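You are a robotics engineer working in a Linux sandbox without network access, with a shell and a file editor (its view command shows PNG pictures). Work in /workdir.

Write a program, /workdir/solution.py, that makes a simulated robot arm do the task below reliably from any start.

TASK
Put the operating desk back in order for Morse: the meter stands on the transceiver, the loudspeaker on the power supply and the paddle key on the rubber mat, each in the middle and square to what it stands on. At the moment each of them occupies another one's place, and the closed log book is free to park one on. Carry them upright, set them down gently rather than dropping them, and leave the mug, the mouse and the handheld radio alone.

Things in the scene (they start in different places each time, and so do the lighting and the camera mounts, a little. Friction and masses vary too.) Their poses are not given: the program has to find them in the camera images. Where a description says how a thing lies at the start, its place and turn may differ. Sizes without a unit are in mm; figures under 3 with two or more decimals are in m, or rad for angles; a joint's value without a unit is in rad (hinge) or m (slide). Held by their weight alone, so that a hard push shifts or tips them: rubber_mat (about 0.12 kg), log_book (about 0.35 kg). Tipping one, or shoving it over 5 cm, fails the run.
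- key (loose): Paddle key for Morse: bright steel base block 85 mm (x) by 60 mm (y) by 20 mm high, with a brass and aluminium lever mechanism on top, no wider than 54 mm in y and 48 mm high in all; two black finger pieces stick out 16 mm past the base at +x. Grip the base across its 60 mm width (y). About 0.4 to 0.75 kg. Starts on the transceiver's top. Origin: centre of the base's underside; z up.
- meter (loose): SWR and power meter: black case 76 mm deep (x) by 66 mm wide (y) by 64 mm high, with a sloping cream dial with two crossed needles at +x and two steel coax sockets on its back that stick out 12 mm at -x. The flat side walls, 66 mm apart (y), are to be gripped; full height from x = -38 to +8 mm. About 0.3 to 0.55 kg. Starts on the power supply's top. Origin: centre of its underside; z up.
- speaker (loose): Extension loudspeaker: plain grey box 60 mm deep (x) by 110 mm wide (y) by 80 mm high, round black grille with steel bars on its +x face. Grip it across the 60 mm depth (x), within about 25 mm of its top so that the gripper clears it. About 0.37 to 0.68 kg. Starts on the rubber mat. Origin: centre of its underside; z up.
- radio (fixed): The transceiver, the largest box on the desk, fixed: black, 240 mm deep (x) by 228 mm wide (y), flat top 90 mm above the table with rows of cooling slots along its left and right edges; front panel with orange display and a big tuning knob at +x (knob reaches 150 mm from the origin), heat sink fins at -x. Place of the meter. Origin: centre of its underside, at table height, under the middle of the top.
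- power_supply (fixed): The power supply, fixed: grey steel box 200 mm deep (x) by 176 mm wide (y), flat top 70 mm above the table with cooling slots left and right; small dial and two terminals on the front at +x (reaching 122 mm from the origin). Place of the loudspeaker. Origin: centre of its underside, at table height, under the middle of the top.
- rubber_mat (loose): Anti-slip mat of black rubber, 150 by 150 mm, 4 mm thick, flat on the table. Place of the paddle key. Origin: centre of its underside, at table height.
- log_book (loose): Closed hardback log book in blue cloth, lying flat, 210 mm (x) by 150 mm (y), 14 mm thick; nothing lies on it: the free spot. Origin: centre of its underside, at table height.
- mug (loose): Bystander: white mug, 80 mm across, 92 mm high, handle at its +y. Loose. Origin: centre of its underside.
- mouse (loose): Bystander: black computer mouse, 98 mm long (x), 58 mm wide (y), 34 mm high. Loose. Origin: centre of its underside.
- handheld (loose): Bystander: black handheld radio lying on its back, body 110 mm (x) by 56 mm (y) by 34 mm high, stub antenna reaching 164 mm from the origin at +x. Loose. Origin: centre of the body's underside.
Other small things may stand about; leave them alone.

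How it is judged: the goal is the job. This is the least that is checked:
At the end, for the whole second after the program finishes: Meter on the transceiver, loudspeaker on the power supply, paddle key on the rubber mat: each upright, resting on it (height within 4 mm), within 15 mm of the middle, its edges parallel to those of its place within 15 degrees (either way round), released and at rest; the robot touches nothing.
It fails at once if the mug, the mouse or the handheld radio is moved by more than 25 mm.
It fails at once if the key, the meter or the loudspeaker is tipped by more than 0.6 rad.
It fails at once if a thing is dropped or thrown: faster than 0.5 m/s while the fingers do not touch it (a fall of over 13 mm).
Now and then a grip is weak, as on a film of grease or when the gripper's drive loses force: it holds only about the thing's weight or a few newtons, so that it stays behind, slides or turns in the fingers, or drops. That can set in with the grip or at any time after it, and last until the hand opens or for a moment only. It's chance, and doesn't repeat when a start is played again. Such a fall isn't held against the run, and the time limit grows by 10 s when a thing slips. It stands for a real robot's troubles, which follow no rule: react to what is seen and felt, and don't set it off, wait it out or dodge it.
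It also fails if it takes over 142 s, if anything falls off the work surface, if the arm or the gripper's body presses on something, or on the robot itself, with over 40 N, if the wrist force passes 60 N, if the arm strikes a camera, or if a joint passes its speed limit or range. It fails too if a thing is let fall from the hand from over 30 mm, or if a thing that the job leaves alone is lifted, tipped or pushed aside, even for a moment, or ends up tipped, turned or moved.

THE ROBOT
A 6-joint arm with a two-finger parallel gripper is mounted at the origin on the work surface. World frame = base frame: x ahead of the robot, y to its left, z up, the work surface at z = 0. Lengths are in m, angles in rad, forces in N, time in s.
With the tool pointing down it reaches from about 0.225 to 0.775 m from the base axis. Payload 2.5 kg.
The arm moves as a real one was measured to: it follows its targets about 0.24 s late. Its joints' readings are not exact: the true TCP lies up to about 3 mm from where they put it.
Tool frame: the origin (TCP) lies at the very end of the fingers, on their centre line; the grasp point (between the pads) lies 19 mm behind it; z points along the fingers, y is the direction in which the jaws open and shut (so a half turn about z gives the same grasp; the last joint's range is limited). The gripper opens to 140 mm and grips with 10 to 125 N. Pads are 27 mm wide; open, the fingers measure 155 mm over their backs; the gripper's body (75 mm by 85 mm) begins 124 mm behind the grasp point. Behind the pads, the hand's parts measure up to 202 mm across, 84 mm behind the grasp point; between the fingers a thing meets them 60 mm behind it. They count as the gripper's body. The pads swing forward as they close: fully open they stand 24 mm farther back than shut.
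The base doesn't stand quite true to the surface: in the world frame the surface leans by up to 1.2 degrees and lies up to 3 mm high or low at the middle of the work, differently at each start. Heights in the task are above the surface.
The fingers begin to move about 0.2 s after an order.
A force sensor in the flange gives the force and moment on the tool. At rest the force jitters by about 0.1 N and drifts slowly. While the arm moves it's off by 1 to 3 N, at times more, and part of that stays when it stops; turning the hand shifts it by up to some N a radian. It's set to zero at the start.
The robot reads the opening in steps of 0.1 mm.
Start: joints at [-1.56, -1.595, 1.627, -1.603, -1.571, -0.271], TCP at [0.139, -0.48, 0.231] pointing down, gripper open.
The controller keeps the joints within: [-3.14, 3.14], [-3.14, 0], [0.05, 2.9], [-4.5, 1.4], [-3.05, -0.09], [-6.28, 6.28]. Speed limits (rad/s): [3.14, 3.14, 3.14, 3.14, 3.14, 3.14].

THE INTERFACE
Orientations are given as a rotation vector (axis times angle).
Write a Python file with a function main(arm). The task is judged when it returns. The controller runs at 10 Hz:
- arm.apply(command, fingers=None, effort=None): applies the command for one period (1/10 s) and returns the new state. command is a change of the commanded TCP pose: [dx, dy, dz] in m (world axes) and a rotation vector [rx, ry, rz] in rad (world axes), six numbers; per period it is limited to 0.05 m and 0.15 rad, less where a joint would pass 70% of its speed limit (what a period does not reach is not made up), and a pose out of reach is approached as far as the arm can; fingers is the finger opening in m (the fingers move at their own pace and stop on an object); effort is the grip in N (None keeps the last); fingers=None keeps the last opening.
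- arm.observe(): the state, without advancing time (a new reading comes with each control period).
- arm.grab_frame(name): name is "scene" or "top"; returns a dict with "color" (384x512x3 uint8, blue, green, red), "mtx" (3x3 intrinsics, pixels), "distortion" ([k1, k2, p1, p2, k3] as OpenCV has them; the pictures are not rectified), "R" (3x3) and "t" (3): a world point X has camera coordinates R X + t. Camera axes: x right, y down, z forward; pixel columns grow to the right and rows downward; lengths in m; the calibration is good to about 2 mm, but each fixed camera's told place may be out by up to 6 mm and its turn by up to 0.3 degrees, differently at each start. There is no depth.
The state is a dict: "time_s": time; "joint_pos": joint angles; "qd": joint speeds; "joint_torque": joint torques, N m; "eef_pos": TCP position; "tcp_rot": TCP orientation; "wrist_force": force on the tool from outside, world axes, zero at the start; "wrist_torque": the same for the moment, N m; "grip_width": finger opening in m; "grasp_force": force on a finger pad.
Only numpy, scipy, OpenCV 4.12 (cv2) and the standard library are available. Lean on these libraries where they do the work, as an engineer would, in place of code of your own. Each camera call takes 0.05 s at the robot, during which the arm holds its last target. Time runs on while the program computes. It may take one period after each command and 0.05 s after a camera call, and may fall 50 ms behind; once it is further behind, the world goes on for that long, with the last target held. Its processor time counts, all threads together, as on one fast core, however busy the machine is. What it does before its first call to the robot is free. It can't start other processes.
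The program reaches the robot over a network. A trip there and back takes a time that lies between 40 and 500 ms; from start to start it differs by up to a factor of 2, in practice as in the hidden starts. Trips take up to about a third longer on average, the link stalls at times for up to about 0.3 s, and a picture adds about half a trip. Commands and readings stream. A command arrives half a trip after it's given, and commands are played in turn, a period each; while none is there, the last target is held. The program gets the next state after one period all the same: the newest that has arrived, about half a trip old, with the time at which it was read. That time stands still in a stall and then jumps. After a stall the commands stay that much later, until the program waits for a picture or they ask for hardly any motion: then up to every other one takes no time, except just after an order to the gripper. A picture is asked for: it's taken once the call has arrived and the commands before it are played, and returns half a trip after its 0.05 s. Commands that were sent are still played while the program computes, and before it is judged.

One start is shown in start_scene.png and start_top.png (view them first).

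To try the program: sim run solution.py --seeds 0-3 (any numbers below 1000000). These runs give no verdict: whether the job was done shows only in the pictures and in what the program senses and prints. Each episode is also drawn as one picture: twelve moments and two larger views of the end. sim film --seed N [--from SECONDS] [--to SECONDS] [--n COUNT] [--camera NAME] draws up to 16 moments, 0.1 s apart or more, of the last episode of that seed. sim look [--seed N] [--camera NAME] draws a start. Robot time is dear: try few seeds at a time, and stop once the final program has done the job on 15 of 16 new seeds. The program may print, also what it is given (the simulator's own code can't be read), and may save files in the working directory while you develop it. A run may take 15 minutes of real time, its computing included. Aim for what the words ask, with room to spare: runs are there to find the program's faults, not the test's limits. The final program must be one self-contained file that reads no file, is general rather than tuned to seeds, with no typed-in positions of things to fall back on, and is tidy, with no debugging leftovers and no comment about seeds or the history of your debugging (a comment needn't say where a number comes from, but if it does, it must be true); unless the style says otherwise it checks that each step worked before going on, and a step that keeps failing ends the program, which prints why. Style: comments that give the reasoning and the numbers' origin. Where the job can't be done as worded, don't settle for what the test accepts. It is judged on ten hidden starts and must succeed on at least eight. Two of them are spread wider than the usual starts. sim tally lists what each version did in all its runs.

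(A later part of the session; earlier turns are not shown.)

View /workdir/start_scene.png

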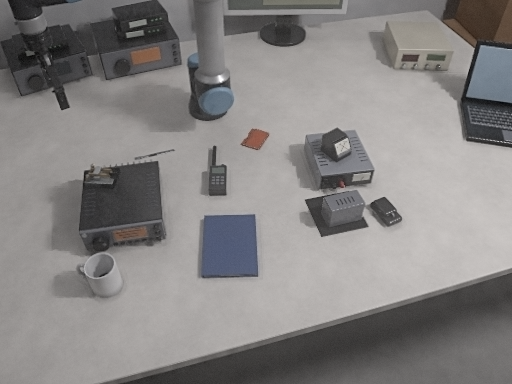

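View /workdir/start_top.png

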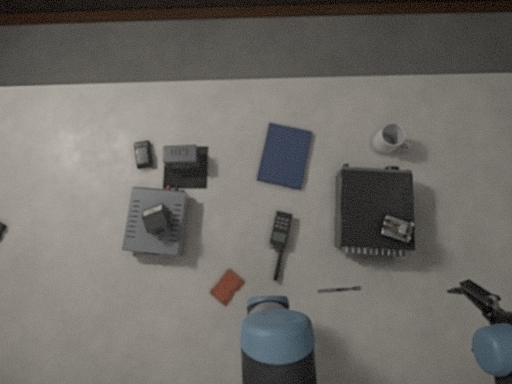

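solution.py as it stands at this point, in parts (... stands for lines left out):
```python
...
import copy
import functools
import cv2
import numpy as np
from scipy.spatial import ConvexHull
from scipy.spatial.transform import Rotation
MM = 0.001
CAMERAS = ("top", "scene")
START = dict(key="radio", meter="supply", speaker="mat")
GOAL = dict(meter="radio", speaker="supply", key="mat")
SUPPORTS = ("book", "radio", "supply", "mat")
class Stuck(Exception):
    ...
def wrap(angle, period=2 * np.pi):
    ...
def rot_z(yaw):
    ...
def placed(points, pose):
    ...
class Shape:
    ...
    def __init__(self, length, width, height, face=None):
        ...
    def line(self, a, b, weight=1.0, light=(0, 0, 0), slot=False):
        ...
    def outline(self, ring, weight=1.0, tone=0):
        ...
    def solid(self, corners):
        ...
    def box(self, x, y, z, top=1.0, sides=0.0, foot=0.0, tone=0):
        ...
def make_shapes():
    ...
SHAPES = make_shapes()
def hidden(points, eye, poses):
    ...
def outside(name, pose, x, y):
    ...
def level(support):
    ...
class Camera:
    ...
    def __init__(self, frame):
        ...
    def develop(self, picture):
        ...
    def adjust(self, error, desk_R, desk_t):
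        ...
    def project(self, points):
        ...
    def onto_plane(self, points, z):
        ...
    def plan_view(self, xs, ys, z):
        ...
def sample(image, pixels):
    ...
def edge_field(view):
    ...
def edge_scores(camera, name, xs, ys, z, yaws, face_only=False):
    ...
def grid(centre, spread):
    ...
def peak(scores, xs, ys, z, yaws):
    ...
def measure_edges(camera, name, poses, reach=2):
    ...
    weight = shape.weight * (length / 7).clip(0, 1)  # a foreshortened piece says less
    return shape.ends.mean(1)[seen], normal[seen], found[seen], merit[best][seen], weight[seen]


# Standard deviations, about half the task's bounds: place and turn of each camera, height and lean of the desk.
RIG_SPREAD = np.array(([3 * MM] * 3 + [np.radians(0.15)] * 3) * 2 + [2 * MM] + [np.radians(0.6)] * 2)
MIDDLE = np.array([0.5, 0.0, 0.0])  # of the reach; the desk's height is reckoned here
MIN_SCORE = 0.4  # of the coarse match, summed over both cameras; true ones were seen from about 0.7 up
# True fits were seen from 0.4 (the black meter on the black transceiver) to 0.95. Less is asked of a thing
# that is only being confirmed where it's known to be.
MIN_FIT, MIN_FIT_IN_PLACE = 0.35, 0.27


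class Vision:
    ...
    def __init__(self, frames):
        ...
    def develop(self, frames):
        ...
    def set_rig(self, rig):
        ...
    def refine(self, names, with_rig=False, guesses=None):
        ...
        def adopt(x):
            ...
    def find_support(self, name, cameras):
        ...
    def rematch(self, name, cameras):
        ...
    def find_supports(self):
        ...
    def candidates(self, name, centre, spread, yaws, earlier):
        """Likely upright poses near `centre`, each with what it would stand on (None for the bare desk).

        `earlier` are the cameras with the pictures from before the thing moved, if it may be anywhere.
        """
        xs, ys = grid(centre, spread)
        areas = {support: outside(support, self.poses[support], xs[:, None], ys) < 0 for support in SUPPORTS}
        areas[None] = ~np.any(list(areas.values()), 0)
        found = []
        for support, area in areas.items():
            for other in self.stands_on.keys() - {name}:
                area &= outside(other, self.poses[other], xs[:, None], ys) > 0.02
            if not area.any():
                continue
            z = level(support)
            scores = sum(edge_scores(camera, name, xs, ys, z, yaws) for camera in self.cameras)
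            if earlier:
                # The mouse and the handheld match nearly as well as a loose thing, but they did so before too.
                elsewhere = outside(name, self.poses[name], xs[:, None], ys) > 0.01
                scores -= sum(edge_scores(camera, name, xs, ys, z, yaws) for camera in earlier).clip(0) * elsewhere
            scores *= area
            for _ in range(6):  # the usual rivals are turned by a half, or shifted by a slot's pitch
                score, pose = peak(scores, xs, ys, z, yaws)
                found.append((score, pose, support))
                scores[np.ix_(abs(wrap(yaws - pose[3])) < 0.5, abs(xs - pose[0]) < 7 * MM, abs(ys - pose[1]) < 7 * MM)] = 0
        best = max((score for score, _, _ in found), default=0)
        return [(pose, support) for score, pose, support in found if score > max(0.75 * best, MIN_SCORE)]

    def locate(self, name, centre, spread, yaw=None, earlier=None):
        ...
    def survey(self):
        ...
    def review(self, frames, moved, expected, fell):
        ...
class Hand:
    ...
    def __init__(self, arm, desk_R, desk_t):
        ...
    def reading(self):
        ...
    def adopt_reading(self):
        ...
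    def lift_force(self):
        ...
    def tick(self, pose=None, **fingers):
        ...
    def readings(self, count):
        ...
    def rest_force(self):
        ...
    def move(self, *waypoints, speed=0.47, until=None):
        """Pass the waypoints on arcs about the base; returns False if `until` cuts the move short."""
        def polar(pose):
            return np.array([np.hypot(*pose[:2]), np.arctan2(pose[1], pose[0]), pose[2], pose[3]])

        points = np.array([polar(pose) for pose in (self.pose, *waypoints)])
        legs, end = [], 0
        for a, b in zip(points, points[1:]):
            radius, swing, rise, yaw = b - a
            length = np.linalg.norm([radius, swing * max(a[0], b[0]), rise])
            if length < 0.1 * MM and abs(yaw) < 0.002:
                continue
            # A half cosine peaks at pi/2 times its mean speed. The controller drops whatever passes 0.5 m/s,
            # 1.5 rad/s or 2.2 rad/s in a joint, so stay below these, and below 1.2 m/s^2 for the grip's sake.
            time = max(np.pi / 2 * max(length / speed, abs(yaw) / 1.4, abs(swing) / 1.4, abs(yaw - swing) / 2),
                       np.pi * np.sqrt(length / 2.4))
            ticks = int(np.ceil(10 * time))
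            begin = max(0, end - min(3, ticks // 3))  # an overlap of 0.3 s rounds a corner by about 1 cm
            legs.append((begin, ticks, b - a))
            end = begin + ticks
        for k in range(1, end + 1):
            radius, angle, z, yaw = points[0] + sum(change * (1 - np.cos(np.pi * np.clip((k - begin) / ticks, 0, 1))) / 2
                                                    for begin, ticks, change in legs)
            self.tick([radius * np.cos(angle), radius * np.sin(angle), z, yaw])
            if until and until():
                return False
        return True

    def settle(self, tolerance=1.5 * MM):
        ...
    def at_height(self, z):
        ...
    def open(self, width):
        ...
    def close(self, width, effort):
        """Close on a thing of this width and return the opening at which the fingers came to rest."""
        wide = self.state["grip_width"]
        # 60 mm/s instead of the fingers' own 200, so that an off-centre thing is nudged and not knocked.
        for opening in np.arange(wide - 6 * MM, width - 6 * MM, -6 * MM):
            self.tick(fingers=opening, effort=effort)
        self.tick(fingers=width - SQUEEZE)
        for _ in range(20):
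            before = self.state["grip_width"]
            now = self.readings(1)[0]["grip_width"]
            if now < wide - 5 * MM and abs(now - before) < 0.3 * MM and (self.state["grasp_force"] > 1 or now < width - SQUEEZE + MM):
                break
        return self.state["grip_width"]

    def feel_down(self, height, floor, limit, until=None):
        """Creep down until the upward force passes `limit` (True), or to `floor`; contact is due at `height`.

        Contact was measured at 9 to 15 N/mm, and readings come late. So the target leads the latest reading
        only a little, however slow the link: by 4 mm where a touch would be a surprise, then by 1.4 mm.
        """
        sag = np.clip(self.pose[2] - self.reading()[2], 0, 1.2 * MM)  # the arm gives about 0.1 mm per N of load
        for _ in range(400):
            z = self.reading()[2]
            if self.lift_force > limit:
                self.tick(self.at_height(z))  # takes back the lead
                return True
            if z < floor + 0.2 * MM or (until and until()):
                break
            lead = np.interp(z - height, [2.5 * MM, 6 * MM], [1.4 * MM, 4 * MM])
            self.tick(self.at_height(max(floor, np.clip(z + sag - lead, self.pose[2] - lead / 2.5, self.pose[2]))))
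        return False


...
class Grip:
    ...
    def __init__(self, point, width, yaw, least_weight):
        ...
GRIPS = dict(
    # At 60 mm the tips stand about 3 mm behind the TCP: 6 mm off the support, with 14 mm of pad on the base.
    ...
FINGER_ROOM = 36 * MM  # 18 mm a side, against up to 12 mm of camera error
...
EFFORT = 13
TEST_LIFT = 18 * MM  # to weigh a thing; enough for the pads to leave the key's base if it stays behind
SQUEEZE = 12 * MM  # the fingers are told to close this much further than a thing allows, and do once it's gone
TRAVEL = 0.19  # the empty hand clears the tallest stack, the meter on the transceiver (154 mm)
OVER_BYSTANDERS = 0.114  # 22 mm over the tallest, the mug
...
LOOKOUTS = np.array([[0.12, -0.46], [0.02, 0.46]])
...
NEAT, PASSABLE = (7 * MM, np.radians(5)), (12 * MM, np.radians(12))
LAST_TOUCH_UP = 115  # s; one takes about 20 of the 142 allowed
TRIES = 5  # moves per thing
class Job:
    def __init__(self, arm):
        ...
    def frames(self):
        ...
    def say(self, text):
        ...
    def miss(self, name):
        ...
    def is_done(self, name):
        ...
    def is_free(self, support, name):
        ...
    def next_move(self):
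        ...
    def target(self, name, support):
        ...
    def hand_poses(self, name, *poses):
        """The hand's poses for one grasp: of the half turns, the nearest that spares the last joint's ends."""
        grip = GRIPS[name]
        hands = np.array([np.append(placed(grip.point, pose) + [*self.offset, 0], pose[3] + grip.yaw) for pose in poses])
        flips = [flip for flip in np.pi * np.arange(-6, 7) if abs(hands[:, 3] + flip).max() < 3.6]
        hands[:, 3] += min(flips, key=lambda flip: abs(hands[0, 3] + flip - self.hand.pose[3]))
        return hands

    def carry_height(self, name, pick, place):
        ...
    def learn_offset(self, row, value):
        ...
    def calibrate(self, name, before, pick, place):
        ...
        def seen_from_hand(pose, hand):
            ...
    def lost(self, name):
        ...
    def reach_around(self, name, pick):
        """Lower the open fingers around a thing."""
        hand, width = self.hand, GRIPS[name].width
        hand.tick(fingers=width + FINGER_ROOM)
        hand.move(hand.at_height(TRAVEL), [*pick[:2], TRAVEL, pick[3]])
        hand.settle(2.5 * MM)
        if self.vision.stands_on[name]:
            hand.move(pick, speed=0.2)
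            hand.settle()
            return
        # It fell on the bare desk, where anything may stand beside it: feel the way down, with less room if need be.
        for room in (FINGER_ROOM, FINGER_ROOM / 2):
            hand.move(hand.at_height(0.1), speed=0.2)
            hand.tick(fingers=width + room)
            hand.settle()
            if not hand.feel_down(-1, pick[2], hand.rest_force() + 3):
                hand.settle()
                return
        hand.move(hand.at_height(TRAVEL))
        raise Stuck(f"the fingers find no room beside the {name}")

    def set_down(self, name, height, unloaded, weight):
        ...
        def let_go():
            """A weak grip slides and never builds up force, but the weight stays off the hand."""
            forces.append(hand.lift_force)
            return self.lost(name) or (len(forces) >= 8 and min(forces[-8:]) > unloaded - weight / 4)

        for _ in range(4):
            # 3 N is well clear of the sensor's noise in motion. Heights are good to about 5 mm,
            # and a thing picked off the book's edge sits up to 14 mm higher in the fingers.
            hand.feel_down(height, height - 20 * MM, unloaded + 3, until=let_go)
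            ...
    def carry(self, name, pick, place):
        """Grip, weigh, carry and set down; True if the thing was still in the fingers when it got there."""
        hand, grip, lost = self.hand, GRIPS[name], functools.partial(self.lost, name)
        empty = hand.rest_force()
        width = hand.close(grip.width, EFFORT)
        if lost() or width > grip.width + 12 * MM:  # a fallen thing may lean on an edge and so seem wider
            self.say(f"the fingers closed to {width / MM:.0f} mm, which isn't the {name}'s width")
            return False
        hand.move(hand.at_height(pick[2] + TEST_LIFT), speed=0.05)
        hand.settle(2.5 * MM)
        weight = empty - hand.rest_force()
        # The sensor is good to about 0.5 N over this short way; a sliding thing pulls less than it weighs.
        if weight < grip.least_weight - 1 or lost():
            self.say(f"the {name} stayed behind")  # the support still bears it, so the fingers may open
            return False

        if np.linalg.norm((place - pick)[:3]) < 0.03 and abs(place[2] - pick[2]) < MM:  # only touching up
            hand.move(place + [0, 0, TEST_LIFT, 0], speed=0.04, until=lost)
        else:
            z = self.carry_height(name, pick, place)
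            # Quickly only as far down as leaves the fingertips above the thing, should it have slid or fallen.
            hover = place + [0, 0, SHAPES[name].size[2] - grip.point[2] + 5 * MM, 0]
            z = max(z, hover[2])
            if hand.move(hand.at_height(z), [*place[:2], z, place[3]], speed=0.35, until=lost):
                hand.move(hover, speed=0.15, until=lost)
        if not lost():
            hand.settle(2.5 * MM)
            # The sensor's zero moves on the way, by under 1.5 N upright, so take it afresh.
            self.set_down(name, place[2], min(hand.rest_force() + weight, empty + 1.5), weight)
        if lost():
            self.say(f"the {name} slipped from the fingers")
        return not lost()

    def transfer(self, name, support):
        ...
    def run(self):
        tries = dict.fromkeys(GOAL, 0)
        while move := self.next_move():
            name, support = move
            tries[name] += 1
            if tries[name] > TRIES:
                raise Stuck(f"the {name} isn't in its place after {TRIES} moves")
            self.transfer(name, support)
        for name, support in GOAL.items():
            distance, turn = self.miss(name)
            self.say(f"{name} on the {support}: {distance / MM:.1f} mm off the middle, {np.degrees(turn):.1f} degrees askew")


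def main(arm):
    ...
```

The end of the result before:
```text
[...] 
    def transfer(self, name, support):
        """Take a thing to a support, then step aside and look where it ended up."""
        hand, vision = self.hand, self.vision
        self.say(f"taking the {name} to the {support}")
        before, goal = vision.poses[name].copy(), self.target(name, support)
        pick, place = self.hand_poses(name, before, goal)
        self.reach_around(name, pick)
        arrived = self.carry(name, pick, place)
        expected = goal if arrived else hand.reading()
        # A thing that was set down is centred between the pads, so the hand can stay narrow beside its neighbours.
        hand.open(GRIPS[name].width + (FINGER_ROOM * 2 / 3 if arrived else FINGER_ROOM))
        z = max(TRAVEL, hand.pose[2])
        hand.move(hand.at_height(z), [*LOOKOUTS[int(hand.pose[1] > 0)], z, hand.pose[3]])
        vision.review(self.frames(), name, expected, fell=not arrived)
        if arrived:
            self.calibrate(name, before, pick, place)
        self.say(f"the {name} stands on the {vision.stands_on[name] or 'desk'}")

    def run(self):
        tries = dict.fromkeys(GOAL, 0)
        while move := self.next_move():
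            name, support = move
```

```bash
cd /workdir; python3 - <<'E'
s=open('solution.py').read()
def rep(a,b):
    global s
    assert a in s,a
    s=s.replace(a,b)
rep("""        if np.linalg.norm((place - pick)[:3]) < 0.03 and abs(place[2] - pick[2]) < MM:  # only touching up
""","""        touch_up = np.linalg.norm((place - pick)[:2]) < 0.03 and abs(place[2] - pick[2]) < MM
        if touch_up:
""")
rep("""            # The sensor's zero moves on the way, by under 1.5 N upright, so take it afresh.
            self.set_down(name, place[2], min(hand.rest_force() + weight, empty + 1.5), weight)
""","""            # The sensor's zero moves on a long way, so take it afresh while the thing hangs free.
            self.set_down(name, place[2], empty if touch_up else hand.rest_force() + weight, weight)
""")
rep("""                scores[np.ix_(abs(wrap(yaws - pose[3])) < 0.5, abs(xs - pose[0]) < 7 * MM, abs(ys - pose[1]) < 7 * MM)] = 0
""","""                close = abs(wrap(yaws - pose[3])) < 0.5, abs(xs - pose[0]) < 7 * MM, abs(ys - pose[1]) < 7 * MM
                scores[np.ix_(*close)] = 0
""")
rep("""            if now < wide - 5 * MM and abs(now - before) < 0.3 * MM and (self.state["grasp_force"] > 1 or now < width - SQUEEZE + MM):
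                break
""","""            stopped = self.state["grasp_force"] > 1 or now < width - SQUEEZE + MM  # by the thing, or shut on air
            if stopped and abs(now - before) < 0.3 * MM:
                break
""")
rep("""        hands = np.array([np.append(placed(grip.point, pose) + [*self.offset, 0], pose[3] + grip.yaw) for pose in poses])
""","""        hands = np.array([[*placed(grip.point, pose) + [*self.offset, 0], pose[3] + grip.yaw] for pose in poses])
        # The last joint is the base's angle less the hand's yaw, and ends at 6.28.
""")
rep("""            self.say(f"{name} on the {support}: {distance / MM:.1f} mm off the middle, {np.degrees(turn):.1f} degrees askew")
""","""            self.say(f"{name} on the {support}: {distance / MM:.1f} mm off the middle, "
                     f"{np.degrees(turn):.1f} degrees askew")
""")
rep("""            radius, angle, z, yaw = points[0] + sum(change * (1 - np.cos(np.pi * np.clip((k - begin) / ticks, 0, 1))) / 2
                                                    for begin, ticks, change in legs)
""","""            radius, angle, z, yaw = points[0] + sum(
                change * (1 - np.cos(np.pi * np.clip((k - begin) / ticks, 0, 1))) / 2 for begin, ticks, change in legs)
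""")
rep("hand.feel_down(-1, pick[2], hand.rest_force() + 3)","hand.feel_down(pick[2] - 0.02, pick[2], hand.rest_force() + 3)")
rep("""            if not hand.feel_down(pick[2] - 0.02""","""            if not hand.feel_down(pick[2] - 0.02""")
rep("""    def feel_down(self, height, floor, limit, until=None):
        \"\"\"Creep down until the upward force passes `limit` (True), or to `floor`; contact is due at `height`.
""","""    def feel_down(self, floor, limit, due=-np.inf, until=None):
        \"\"\"Creep down until the upward force passes `limit` (True), or to `floor`; `due` is where contact should be.
""")
rep("np.interp(z - height, [2.5","np.interp(z - due, [2.5")
rep("hand.feel_down(pick[2] - 0.02, pick[2], ","hand.feel_down(pick[2], ")
rep("hand.feel_down(height, height - 20 * MM, unloaded + 3, until=let_go)","hand.feel_down(height - 20 * MM, unloaded + 3, due=height, until=let_go)")
rep("# of the coarse match, summed over both cameras; true ones were seen from about 0.7 up","# of the coarse match, summed over both cameras; about half of a faint true one")
open('solution.py','w').write(s)
E
awk 'length>120{print FILENAME": "FNR": "length}' solution.py; python3 -c "import numpy as np; print(np.interp(np.inf,[1,2],[3,4]))"; tail -28 solution.py; sim run solution.py --seeds 100-107 | grep -v "stands on\|taking"
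```

```text
4.0
        z = max(TRAVEL, hand.pose[2])
        hand.move(hand.at_height(z), [*LOOKOUTS[int(hand.pose[1] > 0)], z, hand.pose[3]])
        vision.review(self.frames(), name, expected, fell=not arrived)
        if arrived:
            self.calibrate(name, before, pick, place)
        self.say(f"the {name} stands on the {vision.stands_on[name] or 'desk'}")

    def run(self):
        tries = dict.fromkeys(GOAL, 0)
        while move := self.next_move():
            name, support = move
            tries[name] += 1
            if tries[name] > TRIES:
                raise Stuck(f"the {name} isn't in its place after {TRIES} moves")
            self.transfer(name, support)
        for name, support in GOAL.items():
            distance, turn = self.miss(name)
            self.say(f"{name} on the {support}: {distance / MM:.1f} mm off the middle, "
                     f"{np.degrees(turn):.1f} degrees askew")


def main(arm):
    cv2.setNumThreads(1)
    try:
        Job(arm).run()
        print("The desk is in order.")
    except Stuck as reason:
        print(f"Stopped: {reason}.")
seed 100: ran (101.06 s, 4.04 s of it while the program computed)
  peaks (forces smoothed over 0.04 s; joint_speed as a share of its limit): {'wrist_N': 14.76, 'joint_speed': 0.54}
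  printed:
     32.1 s  the meter stayed behind
     99.1 s  meter on the radio: 2.6 mm off the middle, 0.6 degrees askew
     99.1 s  speaker on the supply: 3.8 mm off the middle, 0.3 degrees askew
     99.1 s  key on the mat: 1.5 mm off the middle, 0.3 degrees askew
    The desk is in order.
seed 101: ran (92.98 s, 2.42 s of it while the program computed)
  peaks (forces smoothed over 0.04 s; joint_speed as a share of its limit): {'wrist_N': 14.12, 'joint_speed': 0.35}
  printed:
     91.1 s  meter on the radio: 4.4 mm off the middle, 2.5 degrees askew
     91.1 s  speaker on the supply: 2.4 mm off the middle, 0.2 degrees askew
     91.1 s  key on the mat: 0.9 mm off the middle, 0.2 degrees askew
    The desk is in order.
seed 102: ran (89.19 s, 2.25 s of it while the program computed)
  peaks (forces smoothed over 0.04 s; joint_speed as a share of its limit): {'wrist_N': 21.63, 'joint_speed': 0.58}
  printed:
     87.3 s  meter on the radio: 1.1 mm off the middle, 0.1 degrees askew
     87.3 s  speaker on the supply: 1.6 mm off the middle, 0.8 degrees askew
     87.3 s  key on the mat: 2.5 mm off the middle, 1.1 degrees askew
    The desk is in order.
seed 103: ran (105.52 s, 4.2 s of it while the program computed)
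  peaks (forces smoothed over 0.04 s; joint_speed as a share of its limit): {'wrist_N': 18.1, 'joint_speed': 0.52}
  printed:
     55.2 s  the speaker stayed behind
    103.6 s  meter on the radio: 2.1 mm off the middle, 3.4 degrees askew
    103.6 s  speaker on the supply: 3.1 mm off the middle, 0.7 degrees askew
    103.6 s  key on the mat: 3.1 mm off the middle, 1.1 degrees askew
    The desk is in order.
seed 104: ran (88.03 s, 2.45 s of it while the program computed)
  peaks (forces smoothed over 0.04 s; joint_speed as a share of its limit): {'wrist_N': 15.24, 'joint_speed': 0.57}
  printed:
     86.1 s  meter on the radio: 2.2 mm off the middle, 1.1 degrees askew
     86.1 s  speaker on the supply: 0.9 mm off the middle, 0.1 degrees askew
     86.1 s  key on the mat: 0.7 mm off the middle, 0.4 degrees askew
    The desk is in order.
seed 105: ran (117.69 s, 5.37 s of it while the program computed)
  peaks (forces smoothed over 0.04 s; joint_speed as a share of its limit): {'wrist_N': 13.42, 'joint_speed': 0.27}
  printed:
     10.8 s  the key slipped from the fingers
     22.0 s  the key stayed behind
    115.8 s  meter on the radio: 0.5 mm off the middle, 1.1 degrees askew
    115.8 s  speaker on the supply: 1.1 mm off the middle, 0.5 degrees askew
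    115.8 s  key on the mat: 1.0 mm off the middle, 0.5 degrees askew
    The desk is in order.
seed 106: ran (102.23 s, 4.63 s of it while the program computed)
  peaks (forces smoothed over 0.04 s; joint_speed as a share of its limit): {'wrist_N': 14.27, 'joint_speed': 0.51}
  printed:
     52.5 s  the speaker stayed behind
    100.4 s  meter on the radio: 1.6 mm off the middle, 0.4 degrees askew
    100.4 s  speaker on the supply: 1.0 mm off the middle, 0.1 degrees askew
    100.4 s  key on the mat: 0.9 mm off the middle, 0.2 degrees askew
    The desk is in order.
seed 107: ran (92.84 s, 2.32 s of it while the program computed)
  peaks (forces smoothed over 0.04 s; joint_speed as a share of its limit): {'wrist_N': 15.58, 'joint_speed': 0.62}
  printed:
     90.9 s  meter on the radio: 2.3 mm off the middle, 0.0 degrees askew
     90.9 s  speaker on the supply: 1.9 mm off the middle, 0.2 degrees askew
     90.9 s  key on the mat: 1.4 mm off the middle, 0.9 degrees askew
    The desk is in order.
seed 100 drawn, picture: /workdir/pics/film_99_100.png
seed 101 drawn, picture: /workdir/pics/film_99_101.png
seed 102 drawn, picture: /workdir/pics/film_99_102.png
seed 103 drawn, picture: /workdir/pics/film_99_103.png
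seed 104 drawn, picture: /workdir/pics/film_99_104.png
seed 105 drawn, picture: /workdir/pics/film_99_105.png
seed 106 drawn, picture: /workdir/pics/film_99_106.png
seed 107 drawn, picture: /workdir/pics/film_99_107.png
8 run
```

```bash
cd /workdir; sim run solution.py --seeds 108-115 | grep -v "stands on\|taking\|drawn"; sim tally | tail -3; python3 - <<'E'
import cv2,glob,numpy as np
I=[cv2.imread(sorted(glob.glob(f'pics/film_*_{s}.png'))[-1])[675:] for s in range(100,116)]
C=[np.hstack([i[90:350,60:540],i[120:380,640:1120]]) for i in I]
for k,n in enumerate('ab'): cv2.imwrite(n+'.png',np.vstack([np.hstack(C[k*8+j*2:k*8+j*2+2]) for j in range(4)]))
E
```

View /workdir/a.png

View /workdir/b.png

```text
seed 108: ran (93.78 s, 2.44 s of it while the program computed)
  peaks (forces smoothed over 0.04 s; joint_speed as a share of its limit): {'wrist_N': 17.66, 'joint_speed': 0.54}
  printed:
     91.8 s  meter on the radio: 2.5 mm off the middle, 0.7 degrees askew
     91.8 s  speaker on the supply: 3.8 mm off the middle, 0.0 degrees askew
     91.8 s  key on the mat: 0.8 mm off the middle, 0.4 degrees askew
    The desk is in order.
seed 109: ran (92.62 s, 2.39 s of it while the program computed)
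  peaks (forces smoothed over 0.04 s; joint_speed as a share of its limit): {'wrist_N': 19.45, 'joint_speed': 0.5}
  printed:
     90.6 s  meter on the radio: 2.5 mm off the middle, 0.0 degrees askew
     90.6 s  speaker on the supply: 1.0 mm off the middle, 0.1 degrees askew
     90.6 s  key on the mat: 3.4 mm off the middle, 0.2 degrees askew
    The desk is in order.
seed 110: ran (95.53 s, 2.42 s of it while the program computed)
  peaks (forces smoothed over 0.04 s; joint_speed as a share of its limit): {'wrist_N': 20.74, 'joint_speed': 0.45}
  printed:
     93.5 s  meter on the radio: 0.2 mm off the middle, 0.1 degrees askew
     93.5 s  speaker on the supply: 3.2 mm off the middle, 0.1 degrees askew
     93.5 s  key on the mat: 1.0 mm off the middle, 1.5 degrees askew
    The desk is in order.
seed 111: ran (90.6 s, 2.38 s of it while the program computed)
  peaks (forces smoothed over 0.04 s; joint_speed as a share of its limit): {'wrist_N': 15.18, 'joint_speed': 0.61}
  printed:
     88.7 s  meter on the radio: 0.6 mm off the middle, 0.1 degrees askew
     88.7 s  speaker on the supply: 2.0 mm off the middle, 1.5 degrees askew
     88.7 s  key on the mat: 0.7 mm off the middle, 0.7 degrees askew
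    The desk is in order.
seed 112: ran (90.18 s, 2.64 s of it while the program computed)
  peaks (forces smoothed over 0.04 s; joint_speed as a share of its limit): {'wrist_N': 14.04, 'joint_speed': 0.52}
  printed:
     88.2 s  meter on the radio: 3.2 mm off the middle, 0.9 degrees askew
     88.2 s  speaker on the supply: 3.0 mm off the middle, 1.5 degrees askew
     88.2 s  key on the mat: 3.4 mm off the middle, 0.7 degrees askew
    The desk is in order.
seed 113: ran (113.12 s, 5.98 s of it while the program computed)
  peaks (forces smoothed over 0.04 s; joint_speed as a share of its limit): {'wrist_N': 13.75, 'joint_speed': 0.54}
  printed:
     31.8 s  the meter stayed behind
     42.2 s  the meter stayed behind
    111.2 s  meter on the radio: 3.0 mm off the middle, 3.0 degrees askew
    111.2 s  speaker on the supply: 2.0 mm off the middle, 0.3 degrees askew
    111.2 s  key on the mat: 0.5 mm off the middle, 0.2 degrees askew
    The desk is in order.
seed 114: ran (88.18 s, 2.62 s of it while the program computed)
  peaks (forces smoothed over 0.04 s; joint_speed as a share of its limit): {'wrist_N': 17.83, 'joint_speed': 0.53}
  printed:
     86.2 s  meter on the radio: 3.2 mm off the middle, 0.3 degrees askew
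     86.2 s  speaker on the supply: 1.8 mm off the middle, 0.9 degrees askew
     86.2 s  key on the mat: 2.3 mm off the middle, 0.8 degrees askew
    The desk is in order.
seed 115: ran (89.71 s, 2.67 s of it while the program computed)
  peaks (forces smoothed over 0.04 s; joint_speed as a share of its limit): {'wrist_N': 28.02, 'joint_speed': 0.52}
  printed:
     87.7 s  meter on the radio: 2.8 mm off the middle, 1.4 degrees askew
     87.7 s  speaker on the supply: 2.1 mm off the middle, 0.4 degrees askew
     87.7 s  key on the mat: 1.4 mm off the middle, 2.0 degrees askew
    The desk is in order.
8 run
version 11, inject.py: 1 runs, on seeds 9; peak wrist force 23 N, highest fall 65 mm, largest shift of a thing to be left alone 1 mm
version 12, inject.py: 1 runs, on seeds 6; peak wrist force 11 N, highest fall 165 mm, largest shift of a thing to be left alone 2 mm
version 13, solution.py as it stands: 16 runs, on seeds 100-115; peak wrist force 28 N, highest fall 7 mm, largest shift of a thing to be left alone 0 mm
```

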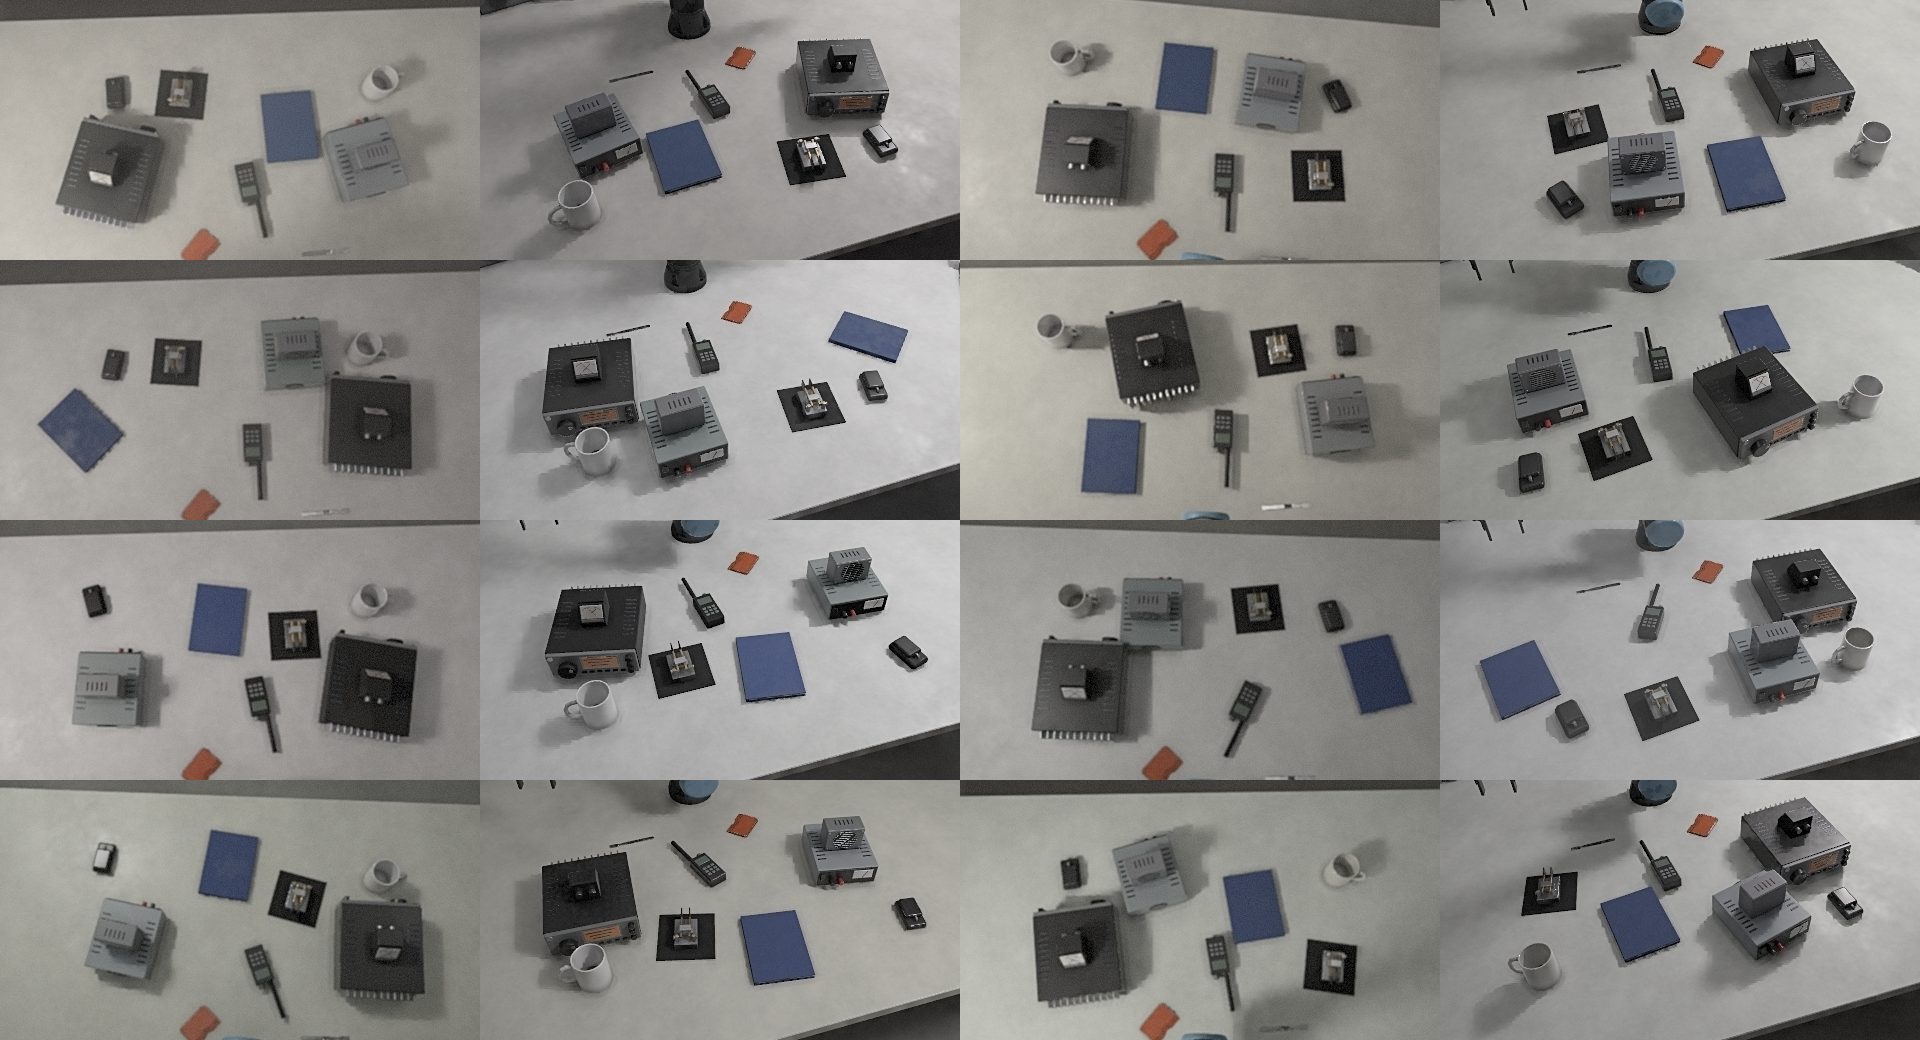

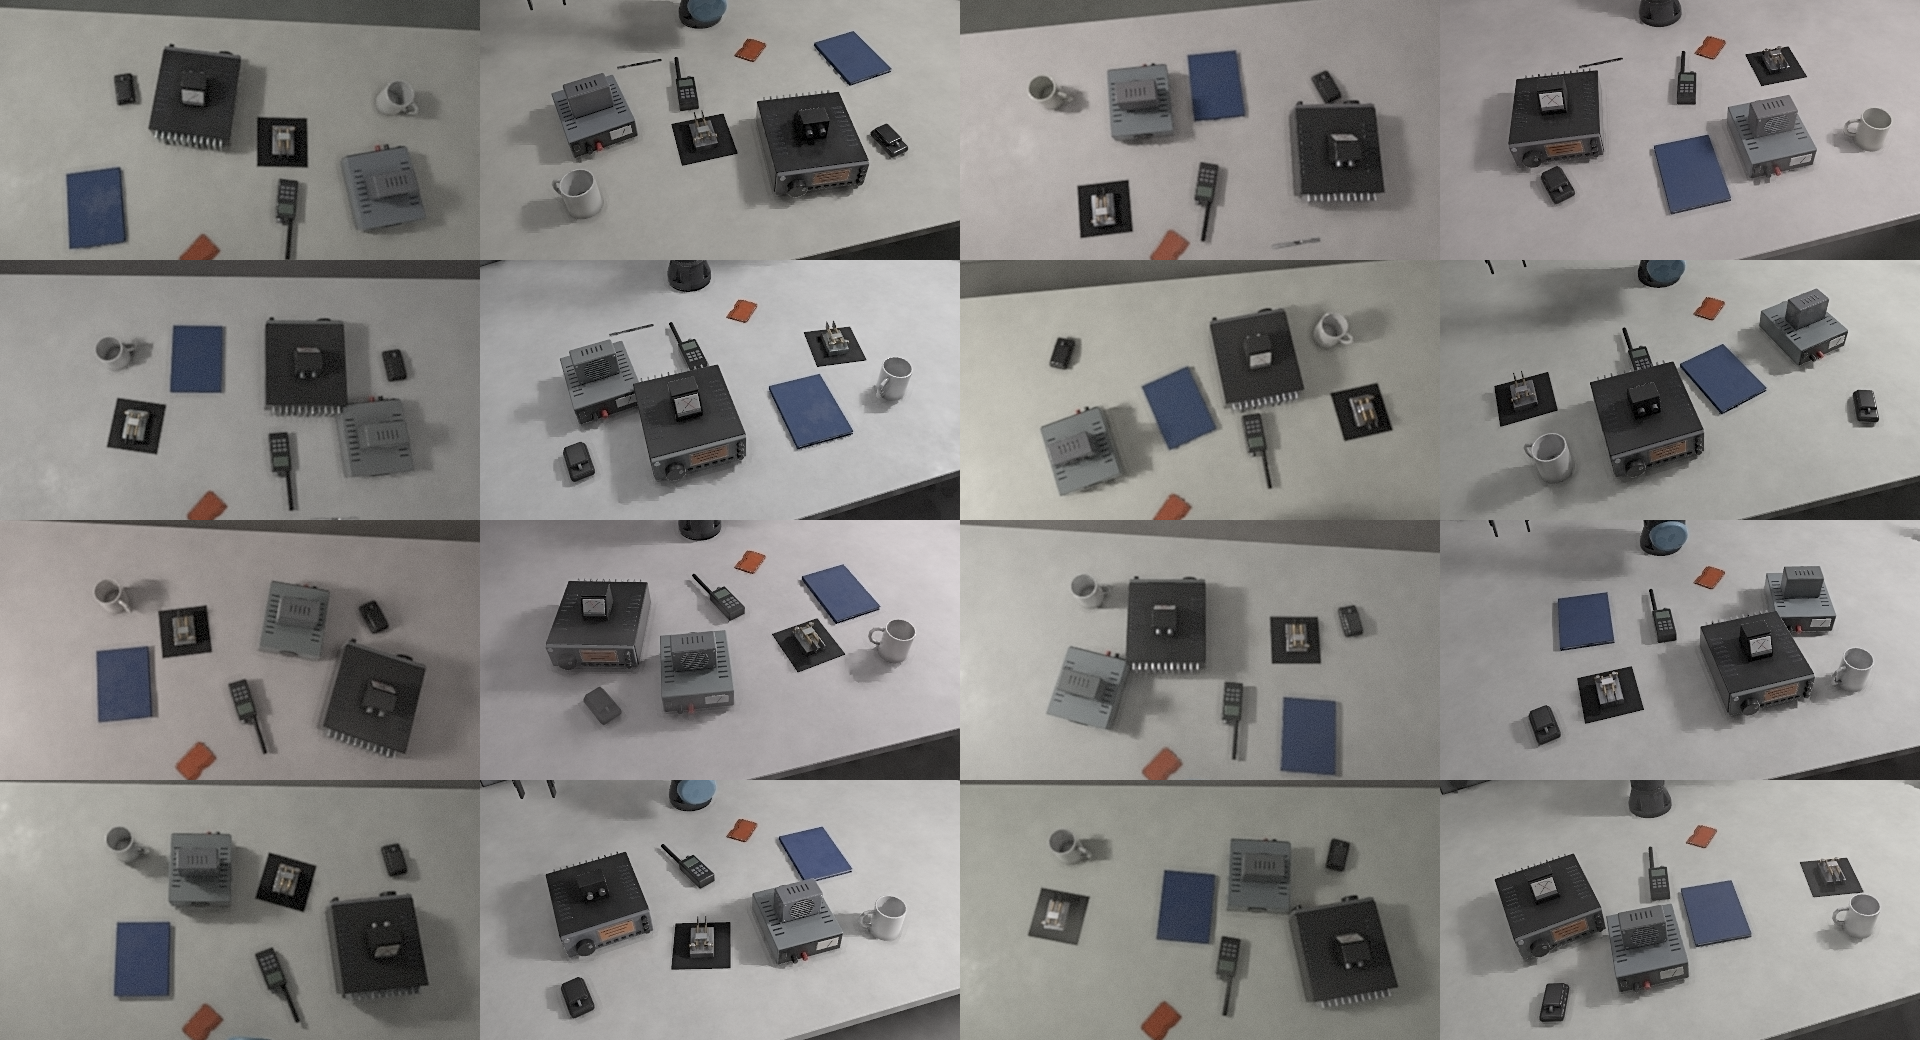

